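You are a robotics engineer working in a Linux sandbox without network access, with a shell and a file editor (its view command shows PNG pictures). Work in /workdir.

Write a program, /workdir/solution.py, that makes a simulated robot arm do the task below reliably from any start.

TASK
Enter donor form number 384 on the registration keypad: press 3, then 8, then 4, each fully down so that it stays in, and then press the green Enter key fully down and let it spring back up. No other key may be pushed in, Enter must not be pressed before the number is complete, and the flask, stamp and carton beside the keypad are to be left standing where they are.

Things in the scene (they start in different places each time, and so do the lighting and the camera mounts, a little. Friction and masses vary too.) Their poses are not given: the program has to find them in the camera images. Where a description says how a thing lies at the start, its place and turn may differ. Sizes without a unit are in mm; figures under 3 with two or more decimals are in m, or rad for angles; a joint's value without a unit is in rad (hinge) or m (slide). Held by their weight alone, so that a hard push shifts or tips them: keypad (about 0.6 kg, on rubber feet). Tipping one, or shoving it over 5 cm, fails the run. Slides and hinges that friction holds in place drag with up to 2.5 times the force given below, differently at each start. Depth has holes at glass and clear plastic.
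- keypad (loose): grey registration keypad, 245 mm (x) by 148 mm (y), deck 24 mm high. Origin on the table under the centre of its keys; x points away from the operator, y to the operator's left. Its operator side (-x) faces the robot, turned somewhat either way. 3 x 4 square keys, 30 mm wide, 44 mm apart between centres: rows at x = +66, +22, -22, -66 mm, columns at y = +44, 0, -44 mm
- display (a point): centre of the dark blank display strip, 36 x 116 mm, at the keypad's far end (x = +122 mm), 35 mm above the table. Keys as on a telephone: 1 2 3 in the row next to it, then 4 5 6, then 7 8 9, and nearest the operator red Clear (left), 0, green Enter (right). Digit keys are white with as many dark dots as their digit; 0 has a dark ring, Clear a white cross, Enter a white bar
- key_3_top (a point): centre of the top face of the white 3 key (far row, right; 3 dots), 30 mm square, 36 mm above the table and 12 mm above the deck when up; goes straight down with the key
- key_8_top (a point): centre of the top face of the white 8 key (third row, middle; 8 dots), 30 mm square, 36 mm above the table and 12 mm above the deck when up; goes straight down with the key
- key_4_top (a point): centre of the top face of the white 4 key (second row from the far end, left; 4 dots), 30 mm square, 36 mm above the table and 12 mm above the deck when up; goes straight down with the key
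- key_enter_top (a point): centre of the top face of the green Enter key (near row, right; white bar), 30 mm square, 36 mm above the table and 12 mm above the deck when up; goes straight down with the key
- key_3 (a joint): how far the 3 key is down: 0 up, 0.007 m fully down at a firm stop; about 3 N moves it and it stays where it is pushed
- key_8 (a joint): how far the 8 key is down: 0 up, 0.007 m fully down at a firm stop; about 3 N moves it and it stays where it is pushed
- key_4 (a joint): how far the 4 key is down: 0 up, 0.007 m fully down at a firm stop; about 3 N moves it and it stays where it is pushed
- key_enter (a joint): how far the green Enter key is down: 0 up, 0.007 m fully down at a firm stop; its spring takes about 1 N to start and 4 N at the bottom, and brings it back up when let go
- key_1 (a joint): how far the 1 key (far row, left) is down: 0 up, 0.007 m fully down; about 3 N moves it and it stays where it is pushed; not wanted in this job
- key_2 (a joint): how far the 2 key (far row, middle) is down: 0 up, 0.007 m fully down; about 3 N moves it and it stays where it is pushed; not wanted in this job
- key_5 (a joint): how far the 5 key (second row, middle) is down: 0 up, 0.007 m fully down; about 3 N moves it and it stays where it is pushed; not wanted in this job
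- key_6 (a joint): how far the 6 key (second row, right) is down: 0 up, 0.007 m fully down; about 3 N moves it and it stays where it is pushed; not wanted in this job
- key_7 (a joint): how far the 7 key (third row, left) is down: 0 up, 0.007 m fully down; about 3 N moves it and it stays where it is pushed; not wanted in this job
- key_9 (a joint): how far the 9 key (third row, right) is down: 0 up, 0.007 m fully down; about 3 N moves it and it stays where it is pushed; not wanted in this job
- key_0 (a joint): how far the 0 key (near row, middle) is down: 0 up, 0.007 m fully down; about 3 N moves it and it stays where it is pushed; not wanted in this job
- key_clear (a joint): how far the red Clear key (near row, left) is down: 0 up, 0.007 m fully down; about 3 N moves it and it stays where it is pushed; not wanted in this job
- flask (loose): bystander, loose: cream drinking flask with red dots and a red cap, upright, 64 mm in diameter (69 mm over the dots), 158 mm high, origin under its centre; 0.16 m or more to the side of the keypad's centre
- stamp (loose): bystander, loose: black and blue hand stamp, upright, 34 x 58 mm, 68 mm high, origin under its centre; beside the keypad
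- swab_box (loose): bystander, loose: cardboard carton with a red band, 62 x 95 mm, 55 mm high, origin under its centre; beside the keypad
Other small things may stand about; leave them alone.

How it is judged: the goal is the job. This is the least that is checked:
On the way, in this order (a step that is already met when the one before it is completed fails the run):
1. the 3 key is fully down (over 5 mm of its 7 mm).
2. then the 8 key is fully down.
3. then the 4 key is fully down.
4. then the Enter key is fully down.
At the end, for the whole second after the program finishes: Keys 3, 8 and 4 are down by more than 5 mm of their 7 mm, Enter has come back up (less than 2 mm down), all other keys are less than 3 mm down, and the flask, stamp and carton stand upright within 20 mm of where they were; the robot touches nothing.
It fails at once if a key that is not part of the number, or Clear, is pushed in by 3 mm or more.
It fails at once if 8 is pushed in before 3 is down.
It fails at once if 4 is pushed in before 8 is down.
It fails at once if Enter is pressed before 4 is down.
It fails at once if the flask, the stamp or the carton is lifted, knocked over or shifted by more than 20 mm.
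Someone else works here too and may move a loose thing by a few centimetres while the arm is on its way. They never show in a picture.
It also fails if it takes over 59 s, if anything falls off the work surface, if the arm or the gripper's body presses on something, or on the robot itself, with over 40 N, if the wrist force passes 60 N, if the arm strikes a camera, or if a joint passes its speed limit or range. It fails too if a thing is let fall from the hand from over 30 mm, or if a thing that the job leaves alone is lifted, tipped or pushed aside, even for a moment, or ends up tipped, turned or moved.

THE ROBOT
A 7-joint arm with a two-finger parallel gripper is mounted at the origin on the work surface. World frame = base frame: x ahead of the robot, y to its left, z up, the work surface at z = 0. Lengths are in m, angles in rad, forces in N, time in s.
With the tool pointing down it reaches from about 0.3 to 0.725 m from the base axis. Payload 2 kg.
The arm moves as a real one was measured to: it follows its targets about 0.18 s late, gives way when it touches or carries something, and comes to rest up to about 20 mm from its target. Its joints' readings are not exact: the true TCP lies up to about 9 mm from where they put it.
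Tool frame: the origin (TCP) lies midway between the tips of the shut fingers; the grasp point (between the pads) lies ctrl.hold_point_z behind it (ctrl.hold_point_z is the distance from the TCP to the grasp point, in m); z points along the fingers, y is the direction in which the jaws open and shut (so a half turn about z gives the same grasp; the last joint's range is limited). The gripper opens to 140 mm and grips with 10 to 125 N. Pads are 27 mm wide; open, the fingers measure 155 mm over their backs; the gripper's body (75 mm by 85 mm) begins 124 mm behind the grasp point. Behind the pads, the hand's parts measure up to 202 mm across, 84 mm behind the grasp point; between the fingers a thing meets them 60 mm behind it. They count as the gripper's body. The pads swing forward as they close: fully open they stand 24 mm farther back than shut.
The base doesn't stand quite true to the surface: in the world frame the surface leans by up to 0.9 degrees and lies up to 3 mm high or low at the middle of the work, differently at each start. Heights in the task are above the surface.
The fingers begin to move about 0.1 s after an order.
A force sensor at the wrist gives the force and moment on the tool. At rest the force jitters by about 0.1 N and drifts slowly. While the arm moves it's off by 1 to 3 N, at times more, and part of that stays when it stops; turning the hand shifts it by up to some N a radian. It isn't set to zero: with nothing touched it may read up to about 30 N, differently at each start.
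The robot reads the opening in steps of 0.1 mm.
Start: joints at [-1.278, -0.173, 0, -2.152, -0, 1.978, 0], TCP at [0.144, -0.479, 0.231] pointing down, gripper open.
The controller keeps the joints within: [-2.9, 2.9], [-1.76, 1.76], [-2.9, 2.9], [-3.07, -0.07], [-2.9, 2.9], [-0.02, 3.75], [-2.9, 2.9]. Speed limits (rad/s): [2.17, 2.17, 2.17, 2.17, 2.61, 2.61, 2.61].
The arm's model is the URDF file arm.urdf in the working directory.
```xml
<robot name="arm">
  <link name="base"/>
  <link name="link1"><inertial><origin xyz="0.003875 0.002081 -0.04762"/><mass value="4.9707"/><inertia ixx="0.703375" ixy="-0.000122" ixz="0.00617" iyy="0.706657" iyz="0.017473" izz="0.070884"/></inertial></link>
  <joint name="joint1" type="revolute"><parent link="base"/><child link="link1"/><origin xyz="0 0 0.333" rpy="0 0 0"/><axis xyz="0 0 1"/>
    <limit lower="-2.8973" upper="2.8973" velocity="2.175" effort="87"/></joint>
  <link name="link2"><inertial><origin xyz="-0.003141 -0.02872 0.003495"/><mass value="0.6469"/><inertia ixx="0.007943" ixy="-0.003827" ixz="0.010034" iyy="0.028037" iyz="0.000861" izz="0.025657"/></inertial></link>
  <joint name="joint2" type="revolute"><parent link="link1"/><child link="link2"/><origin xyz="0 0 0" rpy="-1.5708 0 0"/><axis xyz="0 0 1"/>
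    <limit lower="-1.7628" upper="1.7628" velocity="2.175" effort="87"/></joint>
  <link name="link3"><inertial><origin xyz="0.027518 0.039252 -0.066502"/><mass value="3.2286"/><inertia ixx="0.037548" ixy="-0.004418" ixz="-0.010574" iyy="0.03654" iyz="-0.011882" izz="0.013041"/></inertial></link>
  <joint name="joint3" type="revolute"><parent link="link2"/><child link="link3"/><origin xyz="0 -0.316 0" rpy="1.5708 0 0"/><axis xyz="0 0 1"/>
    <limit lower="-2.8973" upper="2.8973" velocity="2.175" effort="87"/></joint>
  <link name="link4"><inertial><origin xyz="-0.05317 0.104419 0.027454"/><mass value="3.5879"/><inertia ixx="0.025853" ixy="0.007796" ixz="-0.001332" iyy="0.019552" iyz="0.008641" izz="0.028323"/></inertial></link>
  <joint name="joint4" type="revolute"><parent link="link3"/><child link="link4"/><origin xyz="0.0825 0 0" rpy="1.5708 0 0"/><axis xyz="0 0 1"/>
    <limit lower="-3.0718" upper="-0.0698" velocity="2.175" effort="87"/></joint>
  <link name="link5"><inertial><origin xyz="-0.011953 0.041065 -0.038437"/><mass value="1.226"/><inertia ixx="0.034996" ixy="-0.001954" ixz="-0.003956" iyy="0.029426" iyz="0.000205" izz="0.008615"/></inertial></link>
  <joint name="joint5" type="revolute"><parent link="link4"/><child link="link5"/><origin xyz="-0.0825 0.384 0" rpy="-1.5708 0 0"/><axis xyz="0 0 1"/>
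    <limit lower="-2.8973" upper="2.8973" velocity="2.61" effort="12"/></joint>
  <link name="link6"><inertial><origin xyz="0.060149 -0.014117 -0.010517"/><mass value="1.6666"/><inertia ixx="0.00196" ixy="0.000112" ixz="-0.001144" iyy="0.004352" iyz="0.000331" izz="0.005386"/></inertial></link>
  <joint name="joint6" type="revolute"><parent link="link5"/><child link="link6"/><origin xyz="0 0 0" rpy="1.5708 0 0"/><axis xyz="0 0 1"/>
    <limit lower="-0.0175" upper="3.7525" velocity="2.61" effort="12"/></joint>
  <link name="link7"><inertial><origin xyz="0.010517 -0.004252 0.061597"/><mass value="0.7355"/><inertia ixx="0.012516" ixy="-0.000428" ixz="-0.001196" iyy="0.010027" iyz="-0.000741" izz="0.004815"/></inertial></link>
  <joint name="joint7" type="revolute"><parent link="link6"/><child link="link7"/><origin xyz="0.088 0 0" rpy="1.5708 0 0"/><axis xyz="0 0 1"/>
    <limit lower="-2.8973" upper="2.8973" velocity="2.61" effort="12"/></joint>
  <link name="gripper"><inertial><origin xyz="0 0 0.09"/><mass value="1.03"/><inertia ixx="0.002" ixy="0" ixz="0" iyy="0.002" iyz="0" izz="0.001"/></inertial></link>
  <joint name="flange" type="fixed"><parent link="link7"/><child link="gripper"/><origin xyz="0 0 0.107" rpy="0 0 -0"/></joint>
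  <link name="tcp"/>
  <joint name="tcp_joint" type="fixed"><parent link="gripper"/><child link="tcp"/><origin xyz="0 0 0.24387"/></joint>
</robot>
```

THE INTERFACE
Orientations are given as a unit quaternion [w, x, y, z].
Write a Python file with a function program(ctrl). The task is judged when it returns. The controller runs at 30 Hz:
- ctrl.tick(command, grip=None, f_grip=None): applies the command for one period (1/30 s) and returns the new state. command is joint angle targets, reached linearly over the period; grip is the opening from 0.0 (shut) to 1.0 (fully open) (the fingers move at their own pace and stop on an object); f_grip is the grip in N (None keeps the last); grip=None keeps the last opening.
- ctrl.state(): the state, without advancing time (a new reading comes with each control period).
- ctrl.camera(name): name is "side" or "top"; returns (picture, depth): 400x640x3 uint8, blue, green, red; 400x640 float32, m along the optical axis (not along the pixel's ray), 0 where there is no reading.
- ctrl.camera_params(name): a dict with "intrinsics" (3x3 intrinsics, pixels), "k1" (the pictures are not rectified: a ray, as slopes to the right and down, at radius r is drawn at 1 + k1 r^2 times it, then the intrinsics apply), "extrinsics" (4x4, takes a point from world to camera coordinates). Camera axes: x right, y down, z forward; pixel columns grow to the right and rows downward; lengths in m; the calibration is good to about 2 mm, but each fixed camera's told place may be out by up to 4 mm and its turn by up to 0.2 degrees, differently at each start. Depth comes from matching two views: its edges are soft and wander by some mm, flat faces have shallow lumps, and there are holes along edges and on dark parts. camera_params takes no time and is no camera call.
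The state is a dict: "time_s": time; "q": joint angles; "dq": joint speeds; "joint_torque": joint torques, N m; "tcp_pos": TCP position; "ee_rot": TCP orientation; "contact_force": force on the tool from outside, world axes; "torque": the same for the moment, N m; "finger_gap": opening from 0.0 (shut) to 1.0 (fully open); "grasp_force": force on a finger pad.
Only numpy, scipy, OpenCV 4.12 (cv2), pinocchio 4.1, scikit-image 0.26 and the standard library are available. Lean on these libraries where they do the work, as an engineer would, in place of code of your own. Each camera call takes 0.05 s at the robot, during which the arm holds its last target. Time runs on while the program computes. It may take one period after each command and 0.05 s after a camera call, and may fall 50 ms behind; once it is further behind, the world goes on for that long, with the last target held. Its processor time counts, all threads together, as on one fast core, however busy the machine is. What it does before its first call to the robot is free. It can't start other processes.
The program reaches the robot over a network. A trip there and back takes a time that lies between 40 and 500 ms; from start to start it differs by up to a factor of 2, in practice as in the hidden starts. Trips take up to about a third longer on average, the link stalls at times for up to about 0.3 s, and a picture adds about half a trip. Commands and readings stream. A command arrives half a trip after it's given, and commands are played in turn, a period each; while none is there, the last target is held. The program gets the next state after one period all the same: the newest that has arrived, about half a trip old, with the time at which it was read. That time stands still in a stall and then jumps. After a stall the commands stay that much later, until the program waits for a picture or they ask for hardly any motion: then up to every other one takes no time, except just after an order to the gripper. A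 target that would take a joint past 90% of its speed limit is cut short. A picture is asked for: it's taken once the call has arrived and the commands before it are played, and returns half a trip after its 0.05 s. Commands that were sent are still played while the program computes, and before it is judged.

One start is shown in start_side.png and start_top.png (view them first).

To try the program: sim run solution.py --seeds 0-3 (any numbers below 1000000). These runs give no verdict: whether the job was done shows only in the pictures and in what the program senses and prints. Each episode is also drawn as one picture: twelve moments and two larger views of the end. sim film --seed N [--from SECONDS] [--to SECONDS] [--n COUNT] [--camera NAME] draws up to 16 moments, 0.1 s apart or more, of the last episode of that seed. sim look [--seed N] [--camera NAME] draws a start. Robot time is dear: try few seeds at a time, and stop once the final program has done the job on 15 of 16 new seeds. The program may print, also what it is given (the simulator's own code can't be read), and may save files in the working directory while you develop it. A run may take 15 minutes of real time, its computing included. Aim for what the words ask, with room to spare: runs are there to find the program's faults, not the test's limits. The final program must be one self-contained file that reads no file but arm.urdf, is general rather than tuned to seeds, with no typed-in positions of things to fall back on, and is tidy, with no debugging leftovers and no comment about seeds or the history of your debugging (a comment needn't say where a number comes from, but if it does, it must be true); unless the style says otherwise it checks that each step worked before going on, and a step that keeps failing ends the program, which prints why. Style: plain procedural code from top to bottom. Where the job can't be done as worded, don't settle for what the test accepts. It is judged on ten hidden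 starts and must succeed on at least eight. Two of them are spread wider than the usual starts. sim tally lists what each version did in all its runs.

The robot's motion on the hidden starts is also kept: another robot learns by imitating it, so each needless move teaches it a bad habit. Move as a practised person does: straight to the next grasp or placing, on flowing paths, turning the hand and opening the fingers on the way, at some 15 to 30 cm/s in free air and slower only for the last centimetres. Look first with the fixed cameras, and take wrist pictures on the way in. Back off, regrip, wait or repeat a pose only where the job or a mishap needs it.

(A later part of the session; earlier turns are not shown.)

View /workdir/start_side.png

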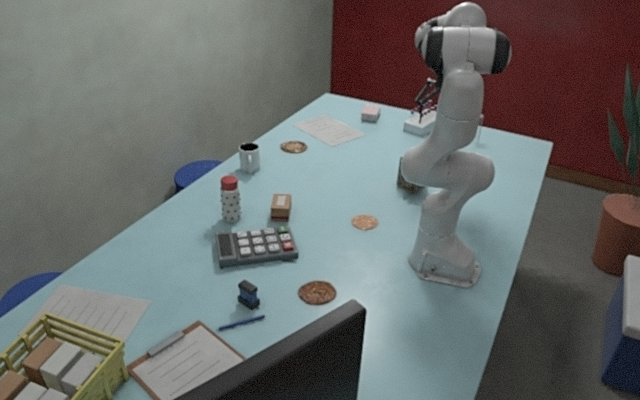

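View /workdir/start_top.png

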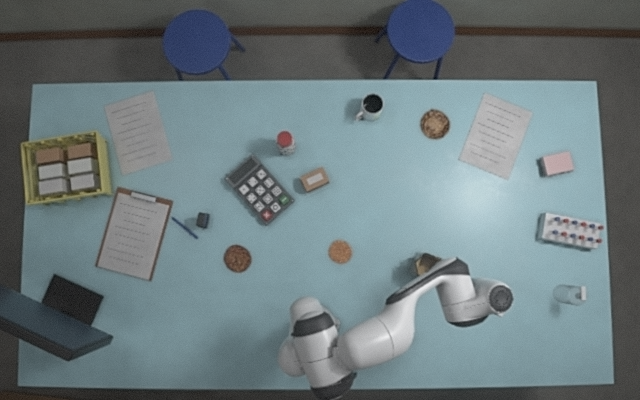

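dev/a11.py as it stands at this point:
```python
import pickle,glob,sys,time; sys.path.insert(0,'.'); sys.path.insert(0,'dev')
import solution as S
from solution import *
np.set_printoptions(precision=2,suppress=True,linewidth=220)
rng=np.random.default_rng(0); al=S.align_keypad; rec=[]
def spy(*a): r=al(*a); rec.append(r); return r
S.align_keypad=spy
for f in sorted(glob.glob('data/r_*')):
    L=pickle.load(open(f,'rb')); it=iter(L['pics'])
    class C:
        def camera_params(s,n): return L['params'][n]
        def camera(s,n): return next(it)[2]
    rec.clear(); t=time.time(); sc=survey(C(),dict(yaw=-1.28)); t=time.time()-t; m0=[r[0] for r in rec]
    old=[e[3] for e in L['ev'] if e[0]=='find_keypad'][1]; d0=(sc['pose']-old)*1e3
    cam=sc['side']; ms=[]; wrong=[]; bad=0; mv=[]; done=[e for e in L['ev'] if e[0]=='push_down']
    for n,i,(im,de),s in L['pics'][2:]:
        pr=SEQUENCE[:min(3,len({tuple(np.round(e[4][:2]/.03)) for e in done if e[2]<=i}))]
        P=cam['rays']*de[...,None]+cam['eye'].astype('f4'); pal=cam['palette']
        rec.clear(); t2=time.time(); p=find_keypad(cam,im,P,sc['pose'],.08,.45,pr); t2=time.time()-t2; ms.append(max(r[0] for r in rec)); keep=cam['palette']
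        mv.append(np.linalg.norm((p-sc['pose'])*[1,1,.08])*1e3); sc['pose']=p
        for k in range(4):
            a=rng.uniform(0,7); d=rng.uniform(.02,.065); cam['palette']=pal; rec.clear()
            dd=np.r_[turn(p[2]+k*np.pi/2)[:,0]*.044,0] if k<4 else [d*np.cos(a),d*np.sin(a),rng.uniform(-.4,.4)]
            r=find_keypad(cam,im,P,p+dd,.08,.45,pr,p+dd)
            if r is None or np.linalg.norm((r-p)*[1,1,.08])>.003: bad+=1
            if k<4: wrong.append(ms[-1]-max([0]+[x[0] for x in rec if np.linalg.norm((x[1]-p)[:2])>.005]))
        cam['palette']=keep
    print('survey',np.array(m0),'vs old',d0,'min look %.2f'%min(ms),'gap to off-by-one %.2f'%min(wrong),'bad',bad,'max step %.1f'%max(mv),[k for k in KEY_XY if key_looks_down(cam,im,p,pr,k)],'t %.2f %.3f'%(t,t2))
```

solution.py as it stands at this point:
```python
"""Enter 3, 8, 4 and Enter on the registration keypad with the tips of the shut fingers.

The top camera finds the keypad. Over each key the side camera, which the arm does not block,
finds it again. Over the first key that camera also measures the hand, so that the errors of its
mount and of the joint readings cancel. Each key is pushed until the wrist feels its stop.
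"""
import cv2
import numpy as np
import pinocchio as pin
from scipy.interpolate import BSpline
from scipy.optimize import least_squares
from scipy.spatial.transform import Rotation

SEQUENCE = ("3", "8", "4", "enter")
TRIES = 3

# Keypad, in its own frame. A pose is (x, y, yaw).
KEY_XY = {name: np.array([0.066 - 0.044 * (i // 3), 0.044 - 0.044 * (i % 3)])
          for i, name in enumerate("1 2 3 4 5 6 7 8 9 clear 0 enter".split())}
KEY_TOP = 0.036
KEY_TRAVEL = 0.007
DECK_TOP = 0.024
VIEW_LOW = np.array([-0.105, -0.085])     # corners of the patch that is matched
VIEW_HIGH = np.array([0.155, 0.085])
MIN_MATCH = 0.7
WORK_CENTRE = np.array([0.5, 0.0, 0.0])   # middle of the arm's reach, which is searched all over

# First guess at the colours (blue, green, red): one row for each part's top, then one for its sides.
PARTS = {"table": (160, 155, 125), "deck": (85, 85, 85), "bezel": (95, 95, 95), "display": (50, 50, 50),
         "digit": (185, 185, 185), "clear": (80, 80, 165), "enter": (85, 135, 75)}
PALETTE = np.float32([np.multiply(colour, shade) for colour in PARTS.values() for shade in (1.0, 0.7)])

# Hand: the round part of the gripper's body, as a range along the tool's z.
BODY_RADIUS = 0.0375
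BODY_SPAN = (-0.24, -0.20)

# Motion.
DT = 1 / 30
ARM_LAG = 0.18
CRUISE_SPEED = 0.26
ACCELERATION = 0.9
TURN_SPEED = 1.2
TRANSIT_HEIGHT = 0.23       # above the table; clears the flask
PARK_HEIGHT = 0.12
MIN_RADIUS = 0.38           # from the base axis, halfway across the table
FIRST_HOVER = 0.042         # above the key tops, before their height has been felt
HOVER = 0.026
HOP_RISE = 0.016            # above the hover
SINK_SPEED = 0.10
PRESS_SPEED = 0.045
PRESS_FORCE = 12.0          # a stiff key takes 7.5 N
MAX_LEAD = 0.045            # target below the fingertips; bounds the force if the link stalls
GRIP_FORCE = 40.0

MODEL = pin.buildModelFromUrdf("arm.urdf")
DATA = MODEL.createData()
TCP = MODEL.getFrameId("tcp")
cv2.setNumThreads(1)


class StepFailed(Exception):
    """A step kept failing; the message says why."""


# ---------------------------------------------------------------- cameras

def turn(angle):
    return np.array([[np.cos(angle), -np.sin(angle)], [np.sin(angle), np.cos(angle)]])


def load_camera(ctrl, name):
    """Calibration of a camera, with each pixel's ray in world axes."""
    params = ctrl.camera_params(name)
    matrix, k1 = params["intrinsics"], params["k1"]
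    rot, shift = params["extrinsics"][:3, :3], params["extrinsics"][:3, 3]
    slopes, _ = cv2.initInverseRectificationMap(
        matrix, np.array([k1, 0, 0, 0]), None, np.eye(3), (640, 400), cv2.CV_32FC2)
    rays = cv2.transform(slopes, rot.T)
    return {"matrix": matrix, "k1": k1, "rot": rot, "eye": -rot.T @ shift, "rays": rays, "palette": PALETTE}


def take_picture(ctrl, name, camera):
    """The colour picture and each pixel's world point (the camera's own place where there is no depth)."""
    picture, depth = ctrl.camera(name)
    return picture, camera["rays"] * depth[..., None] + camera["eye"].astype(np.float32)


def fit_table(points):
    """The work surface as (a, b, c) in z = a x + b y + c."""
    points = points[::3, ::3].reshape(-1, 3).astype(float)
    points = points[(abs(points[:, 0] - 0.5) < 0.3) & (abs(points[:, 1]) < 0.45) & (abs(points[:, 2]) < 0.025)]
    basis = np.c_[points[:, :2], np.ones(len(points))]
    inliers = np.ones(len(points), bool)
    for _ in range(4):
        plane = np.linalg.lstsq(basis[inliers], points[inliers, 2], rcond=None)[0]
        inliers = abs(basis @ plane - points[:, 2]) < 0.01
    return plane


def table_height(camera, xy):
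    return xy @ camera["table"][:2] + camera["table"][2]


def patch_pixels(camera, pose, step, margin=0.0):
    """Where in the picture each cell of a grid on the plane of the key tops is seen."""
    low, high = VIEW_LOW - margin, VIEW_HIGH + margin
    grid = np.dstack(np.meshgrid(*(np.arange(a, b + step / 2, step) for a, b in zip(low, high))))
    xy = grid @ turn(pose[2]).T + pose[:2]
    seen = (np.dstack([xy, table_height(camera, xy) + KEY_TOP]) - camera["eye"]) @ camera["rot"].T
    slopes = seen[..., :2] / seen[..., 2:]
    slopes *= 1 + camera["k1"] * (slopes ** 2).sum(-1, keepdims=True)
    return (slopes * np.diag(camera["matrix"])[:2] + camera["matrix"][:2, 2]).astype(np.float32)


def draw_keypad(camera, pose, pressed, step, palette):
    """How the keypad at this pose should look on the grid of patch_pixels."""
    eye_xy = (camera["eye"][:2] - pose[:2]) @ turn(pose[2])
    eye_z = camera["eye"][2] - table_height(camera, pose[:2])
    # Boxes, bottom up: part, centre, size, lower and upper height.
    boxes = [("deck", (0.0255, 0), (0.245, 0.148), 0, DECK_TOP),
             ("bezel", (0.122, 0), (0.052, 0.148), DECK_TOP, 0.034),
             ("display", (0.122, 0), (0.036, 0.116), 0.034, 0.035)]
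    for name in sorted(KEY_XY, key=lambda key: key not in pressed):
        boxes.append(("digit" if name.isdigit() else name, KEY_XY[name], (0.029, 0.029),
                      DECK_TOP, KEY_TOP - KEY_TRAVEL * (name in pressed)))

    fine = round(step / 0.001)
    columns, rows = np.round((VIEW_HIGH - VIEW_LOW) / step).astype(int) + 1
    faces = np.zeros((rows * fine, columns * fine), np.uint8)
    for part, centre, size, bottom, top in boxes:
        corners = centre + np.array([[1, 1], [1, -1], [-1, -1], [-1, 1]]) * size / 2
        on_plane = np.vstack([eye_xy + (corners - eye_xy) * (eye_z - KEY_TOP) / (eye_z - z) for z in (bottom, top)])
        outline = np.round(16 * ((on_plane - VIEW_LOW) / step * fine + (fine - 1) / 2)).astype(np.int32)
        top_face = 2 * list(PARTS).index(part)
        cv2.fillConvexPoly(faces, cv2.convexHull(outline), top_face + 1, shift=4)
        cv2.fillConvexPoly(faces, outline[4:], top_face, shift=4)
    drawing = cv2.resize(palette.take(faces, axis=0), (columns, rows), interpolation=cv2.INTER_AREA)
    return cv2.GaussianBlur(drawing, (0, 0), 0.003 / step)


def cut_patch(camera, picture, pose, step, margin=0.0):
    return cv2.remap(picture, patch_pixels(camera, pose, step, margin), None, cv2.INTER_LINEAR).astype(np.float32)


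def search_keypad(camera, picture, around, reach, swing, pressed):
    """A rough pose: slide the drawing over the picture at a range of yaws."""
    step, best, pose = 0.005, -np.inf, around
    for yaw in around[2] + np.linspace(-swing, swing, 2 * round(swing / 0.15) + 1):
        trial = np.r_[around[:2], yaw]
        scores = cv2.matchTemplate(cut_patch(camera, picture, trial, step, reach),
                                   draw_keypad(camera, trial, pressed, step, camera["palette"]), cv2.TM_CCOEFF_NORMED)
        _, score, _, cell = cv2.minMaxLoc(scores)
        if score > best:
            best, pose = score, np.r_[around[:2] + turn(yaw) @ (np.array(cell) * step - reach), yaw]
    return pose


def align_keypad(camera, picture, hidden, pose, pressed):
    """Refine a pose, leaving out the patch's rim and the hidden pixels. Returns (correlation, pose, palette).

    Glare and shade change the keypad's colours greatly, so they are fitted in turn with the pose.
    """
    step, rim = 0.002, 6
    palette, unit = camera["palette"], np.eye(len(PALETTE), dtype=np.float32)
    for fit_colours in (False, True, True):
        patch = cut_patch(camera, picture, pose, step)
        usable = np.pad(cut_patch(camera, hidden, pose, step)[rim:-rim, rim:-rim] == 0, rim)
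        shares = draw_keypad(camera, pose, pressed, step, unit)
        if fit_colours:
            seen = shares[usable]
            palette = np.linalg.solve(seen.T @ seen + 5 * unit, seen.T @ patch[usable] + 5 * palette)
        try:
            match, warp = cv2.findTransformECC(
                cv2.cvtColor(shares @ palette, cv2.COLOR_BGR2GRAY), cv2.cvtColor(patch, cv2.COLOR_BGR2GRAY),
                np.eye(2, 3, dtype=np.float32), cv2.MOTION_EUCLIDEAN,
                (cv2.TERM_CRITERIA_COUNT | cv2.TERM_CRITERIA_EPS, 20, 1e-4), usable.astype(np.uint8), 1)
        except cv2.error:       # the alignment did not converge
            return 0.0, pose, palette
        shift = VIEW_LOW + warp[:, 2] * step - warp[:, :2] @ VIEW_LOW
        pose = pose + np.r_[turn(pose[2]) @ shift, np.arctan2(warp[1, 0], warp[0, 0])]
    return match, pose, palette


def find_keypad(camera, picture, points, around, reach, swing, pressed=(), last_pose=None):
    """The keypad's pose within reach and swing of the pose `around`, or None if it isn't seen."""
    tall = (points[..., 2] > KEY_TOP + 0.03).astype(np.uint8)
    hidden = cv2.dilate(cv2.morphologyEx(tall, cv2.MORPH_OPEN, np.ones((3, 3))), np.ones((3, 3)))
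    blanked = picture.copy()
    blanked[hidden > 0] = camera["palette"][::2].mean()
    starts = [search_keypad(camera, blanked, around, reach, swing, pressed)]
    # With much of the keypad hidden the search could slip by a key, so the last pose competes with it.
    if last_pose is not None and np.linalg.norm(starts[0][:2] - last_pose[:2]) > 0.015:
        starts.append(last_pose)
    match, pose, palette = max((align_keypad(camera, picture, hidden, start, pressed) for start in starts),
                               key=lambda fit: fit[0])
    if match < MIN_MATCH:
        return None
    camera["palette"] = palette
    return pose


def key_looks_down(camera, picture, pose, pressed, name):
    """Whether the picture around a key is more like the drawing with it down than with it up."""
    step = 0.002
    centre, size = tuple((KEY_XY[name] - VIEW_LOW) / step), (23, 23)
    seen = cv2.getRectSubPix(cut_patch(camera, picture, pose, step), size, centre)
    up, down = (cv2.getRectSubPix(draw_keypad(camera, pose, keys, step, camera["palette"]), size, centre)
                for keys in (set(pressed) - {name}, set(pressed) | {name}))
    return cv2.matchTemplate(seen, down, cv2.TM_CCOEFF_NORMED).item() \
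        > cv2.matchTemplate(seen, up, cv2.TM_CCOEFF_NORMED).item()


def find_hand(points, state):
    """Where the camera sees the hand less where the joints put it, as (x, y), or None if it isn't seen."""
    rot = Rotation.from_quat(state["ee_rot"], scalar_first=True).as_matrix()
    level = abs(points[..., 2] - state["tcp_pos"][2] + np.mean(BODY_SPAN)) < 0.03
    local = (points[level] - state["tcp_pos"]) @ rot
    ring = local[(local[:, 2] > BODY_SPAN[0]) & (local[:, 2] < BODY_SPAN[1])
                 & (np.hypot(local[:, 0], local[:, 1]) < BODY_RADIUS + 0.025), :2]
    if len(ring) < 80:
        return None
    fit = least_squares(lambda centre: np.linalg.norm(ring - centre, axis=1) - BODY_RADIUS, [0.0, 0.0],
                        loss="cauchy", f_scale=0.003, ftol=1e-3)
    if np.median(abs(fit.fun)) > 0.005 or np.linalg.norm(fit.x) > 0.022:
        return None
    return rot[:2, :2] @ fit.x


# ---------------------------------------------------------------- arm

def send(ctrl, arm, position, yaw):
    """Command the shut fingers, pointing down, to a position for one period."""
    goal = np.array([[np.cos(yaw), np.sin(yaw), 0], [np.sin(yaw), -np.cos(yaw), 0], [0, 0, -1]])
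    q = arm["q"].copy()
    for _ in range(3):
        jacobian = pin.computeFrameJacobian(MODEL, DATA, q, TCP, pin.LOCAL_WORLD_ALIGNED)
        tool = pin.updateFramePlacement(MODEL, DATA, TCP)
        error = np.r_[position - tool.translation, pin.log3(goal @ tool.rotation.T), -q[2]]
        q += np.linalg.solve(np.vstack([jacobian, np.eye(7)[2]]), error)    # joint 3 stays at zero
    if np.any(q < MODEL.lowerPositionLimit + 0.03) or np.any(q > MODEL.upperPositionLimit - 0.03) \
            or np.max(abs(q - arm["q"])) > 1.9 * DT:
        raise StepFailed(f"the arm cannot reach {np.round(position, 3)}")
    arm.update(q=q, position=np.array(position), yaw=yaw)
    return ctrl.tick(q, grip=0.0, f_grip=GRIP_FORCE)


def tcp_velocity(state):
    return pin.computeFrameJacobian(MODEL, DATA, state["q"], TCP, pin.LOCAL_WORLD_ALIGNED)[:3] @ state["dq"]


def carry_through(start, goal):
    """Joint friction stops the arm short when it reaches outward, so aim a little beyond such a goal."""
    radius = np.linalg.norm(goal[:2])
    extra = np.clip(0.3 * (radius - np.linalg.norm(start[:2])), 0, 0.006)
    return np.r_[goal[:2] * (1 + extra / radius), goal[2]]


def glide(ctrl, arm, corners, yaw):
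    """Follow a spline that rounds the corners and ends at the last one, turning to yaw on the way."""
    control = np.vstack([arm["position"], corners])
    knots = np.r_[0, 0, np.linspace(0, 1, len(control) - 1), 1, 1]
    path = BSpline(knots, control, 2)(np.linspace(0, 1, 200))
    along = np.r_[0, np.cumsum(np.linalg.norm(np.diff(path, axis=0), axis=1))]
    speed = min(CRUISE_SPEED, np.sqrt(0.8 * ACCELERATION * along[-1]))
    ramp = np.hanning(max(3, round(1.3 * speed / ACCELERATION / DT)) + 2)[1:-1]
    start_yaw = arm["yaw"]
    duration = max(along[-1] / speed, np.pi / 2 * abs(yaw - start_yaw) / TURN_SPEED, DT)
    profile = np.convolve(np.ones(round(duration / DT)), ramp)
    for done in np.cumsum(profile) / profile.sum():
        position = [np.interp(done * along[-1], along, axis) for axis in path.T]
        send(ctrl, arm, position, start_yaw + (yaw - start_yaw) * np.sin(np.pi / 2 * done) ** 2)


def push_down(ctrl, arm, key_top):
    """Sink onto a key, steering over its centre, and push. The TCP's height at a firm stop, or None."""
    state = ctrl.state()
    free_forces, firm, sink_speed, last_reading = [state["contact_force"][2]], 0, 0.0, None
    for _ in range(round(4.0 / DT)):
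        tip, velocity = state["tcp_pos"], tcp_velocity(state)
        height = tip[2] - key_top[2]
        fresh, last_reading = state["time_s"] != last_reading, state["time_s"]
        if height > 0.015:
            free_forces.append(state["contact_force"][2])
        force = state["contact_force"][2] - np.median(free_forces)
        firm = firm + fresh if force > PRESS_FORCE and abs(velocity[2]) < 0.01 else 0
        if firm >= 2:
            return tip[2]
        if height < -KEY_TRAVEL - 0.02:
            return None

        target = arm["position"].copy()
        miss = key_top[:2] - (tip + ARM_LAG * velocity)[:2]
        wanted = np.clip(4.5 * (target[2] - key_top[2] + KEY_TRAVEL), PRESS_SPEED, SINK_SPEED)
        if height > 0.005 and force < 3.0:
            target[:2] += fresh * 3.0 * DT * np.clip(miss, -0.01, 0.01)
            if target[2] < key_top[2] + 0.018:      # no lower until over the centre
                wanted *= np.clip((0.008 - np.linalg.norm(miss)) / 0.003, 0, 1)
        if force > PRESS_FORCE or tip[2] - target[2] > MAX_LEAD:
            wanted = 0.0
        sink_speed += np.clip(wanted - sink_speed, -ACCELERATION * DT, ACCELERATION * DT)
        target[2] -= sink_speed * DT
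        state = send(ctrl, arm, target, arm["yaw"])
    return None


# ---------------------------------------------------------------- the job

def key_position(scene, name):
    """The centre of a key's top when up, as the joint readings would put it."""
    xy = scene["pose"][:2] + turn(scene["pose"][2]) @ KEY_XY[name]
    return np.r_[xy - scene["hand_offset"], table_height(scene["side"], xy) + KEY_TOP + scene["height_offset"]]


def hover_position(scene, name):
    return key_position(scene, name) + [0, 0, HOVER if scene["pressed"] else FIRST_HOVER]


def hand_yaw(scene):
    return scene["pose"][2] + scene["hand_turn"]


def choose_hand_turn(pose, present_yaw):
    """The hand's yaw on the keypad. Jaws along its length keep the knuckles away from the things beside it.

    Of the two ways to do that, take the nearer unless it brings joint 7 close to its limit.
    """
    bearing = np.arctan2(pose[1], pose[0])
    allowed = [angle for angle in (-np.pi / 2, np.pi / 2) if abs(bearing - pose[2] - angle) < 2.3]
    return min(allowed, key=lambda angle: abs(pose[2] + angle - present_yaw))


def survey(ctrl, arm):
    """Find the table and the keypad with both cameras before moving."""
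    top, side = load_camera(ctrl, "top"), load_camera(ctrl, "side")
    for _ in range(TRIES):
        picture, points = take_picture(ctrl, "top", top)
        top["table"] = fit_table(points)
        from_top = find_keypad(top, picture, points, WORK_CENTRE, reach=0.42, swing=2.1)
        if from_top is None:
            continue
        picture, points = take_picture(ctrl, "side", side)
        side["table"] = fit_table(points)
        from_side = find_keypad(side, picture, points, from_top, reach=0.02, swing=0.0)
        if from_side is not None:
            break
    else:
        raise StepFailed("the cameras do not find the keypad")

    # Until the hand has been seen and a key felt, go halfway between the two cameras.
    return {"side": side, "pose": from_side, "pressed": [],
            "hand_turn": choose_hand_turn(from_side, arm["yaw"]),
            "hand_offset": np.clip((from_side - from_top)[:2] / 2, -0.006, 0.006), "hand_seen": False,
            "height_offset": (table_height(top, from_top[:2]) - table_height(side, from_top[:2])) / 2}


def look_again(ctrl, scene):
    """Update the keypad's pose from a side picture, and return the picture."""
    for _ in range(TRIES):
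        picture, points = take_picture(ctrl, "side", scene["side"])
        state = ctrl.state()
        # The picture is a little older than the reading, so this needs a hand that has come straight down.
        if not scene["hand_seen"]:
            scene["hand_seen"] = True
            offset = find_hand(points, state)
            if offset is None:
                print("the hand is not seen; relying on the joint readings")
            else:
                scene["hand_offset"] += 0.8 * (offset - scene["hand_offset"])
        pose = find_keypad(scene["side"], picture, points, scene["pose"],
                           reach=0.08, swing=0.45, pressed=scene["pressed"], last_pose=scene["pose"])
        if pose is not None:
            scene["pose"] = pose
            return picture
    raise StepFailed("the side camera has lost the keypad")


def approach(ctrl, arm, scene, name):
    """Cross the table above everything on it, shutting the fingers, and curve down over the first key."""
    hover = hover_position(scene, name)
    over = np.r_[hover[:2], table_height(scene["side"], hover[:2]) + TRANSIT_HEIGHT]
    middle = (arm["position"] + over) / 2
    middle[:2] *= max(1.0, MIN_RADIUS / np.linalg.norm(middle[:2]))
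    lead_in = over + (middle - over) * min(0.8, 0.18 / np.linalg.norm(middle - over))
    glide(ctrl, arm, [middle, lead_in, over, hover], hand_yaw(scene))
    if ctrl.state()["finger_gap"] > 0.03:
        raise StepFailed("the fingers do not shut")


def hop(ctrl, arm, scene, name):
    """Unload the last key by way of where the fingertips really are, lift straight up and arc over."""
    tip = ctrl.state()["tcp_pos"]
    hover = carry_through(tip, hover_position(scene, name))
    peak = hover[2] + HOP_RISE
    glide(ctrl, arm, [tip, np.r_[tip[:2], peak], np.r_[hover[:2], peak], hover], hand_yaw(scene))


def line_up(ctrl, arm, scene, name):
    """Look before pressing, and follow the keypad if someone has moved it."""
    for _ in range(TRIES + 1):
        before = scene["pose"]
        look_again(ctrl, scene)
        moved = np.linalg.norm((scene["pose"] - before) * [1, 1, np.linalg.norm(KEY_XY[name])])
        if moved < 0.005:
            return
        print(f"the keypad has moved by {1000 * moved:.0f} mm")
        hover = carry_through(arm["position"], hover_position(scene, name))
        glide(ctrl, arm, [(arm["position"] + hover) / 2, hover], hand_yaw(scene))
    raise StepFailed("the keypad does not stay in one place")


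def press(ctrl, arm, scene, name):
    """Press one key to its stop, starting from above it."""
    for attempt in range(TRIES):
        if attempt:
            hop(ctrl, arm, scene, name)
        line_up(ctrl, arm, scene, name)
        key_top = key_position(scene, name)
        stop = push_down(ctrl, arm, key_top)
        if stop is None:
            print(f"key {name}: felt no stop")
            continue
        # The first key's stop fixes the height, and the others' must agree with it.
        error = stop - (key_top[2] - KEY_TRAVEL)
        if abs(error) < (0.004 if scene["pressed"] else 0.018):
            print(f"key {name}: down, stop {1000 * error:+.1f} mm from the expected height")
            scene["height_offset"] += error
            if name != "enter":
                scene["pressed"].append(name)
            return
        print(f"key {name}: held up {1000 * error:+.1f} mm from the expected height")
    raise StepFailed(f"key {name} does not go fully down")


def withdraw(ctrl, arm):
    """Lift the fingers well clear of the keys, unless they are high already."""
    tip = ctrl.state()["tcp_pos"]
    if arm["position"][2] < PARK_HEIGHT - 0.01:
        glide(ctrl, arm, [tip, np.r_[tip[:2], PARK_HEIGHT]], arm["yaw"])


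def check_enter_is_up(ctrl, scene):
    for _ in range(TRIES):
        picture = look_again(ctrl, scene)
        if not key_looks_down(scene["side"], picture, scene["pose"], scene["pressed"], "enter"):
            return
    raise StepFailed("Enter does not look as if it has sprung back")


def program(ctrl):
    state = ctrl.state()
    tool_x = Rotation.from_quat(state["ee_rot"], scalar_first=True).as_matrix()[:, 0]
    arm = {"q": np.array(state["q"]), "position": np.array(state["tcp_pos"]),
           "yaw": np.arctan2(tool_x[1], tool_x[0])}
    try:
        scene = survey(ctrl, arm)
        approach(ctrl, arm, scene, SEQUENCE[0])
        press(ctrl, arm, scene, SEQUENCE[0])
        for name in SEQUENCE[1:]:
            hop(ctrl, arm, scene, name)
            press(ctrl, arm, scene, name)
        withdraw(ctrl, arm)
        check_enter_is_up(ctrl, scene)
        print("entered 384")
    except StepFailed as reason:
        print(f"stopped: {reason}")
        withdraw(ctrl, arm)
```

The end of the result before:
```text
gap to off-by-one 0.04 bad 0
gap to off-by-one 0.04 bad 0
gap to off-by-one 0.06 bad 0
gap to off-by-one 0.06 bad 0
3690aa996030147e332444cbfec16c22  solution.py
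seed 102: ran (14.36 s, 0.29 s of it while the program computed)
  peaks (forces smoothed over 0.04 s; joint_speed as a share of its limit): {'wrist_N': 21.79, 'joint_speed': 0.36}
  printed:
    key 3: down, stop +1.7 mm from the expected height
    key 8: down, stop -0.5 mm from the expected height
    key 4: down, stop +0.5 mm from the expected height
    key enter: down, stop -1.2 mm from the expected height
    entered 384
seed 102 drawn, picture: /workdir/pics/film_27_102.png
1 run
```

```bash
cd /workdir; python - <<'E'
s=open('solution.py').read()
def rep(a,b):
    global s
    assert s.count(a)==1,a
    s=s.replace(a,b)
rep('''def align_keypad(camera, picture, hidden, pose, pressed):
    """Refine a pose, leaving out the patch's rim and the hidden pixels. Returns (correlation, pose, palette).
''','''def align_keypad(camera, picture, hidden, pose, pressed):
    """Refine a pose, leaving out the patch's rim and the hidden pixels. None if that does not converge.
''')
rep('''        except cv2.error:       # the alignment did not converge
            return 0.0, pose, palette
''','''        except cv2.error:
            return None
''')
rep('''    return match, pose, palette
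''','''    misfit = np.mean((shares[usable] @ camera["palette"] - patch[usable]) ** 2)
    return {"pose": pose, "palette": palette, "match": match, "misfit_to_known_colours": misfit}
''')
rep('''    match, pose, palette = max((align_keypad(camera, picture, hidden, start, pressed) for start in starts),
                               key=lambda fit: fit[0])
    if match < MIN_MATCH:
        return None
    camera["palette"] = palette
    return pose
''','''    fits = [align_keypad(camera, picture, hidden, start, pressed) for start in starts]
    fits = [fit for fit in fits if fit and fit["match"] > MIN_MATCH]
    if not fits:
        return None
    best = min(fits, key=lambda fit: fit["misfit_to_known_colours"])
    camera["palette"] = best["palette"]
    return best["pose"]
''')
open('solution.py','w').write(s)
s=open('dev/a11.py').read()
s=s.replace("rec.append(r); return r","rec.append((r['match'],r['pose'],r['misfit_to_known_colours']) if r else (0,np.zeros(3),1e9)); return r")
s=s.replace("wrong.append(ms[-1]-max([0]+[x[0] for x in rec if np.linalg.norm((x[1]-p)[:2])>.005]))","wrong.append(min([1e5]+[x[2] for x in rec if np.linalg.norm((x[1]-p)[:2])>.005])/min([1e9]+[x[2] for x in rec if np.linalg.norm((x[1]-p)[:2])<=.005]))").replace("range(4)","range(7)")
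open('dev/a11.py','w').write(s)
E
OPENBLAS_NUM_THREADS=1 python dev/a11.py | grep -o "min look.*bad [0-9]*"
```

```text
min look 0.93 gap to off-by-one 5.40 bad 0
min look 0.88 gap to off-by-one 3.34 bad 0
min look 0.91 gap to off-by-one 7.07 bad 0
min look 0.86 gap to off-by-one 4.11 bad 0
min look 0.92 gap to off-by-one 6.02 bad 0
min look 0.90 gap to off-by-one 4.74 bad 0
min look 0.90 gap to off-by-one 4.43 bad 0
min look 0.86 gap to off-by-one 3.23 bad 0
min look 0.89 gap to off-by-one 3.39 bad 0
min look 0.89 gap to off-by-one 4.16 bad 0
min look 0.90 gap to off-by-one 4.91 bad 0
min look 0.94 gap to off-by-one 7.87 bad 0
min look 0.91 gap to off-by-one 5.15 bad 0
min look 0.88 gap to off-by-one 4.80 bad 0
min look 0.92 gap to off-by-one 4.28 bad 0
min look 0.89 gap to off-by-one 4.04 bad 0
min look 0.90 gap to off-by-one 4.77 bad 0
min look 0.89 gap to off-by-one 3.18 bad 0
min look 0.92 gap to off-by-one 5.63 bad 0
min look 0.92 gap to off-by-one 6.14 bad 0
min look 0.90 gap to off-by-one 4.94 bad 0
min look 0.91 gap to off-by-one 4.19 bad 0
```

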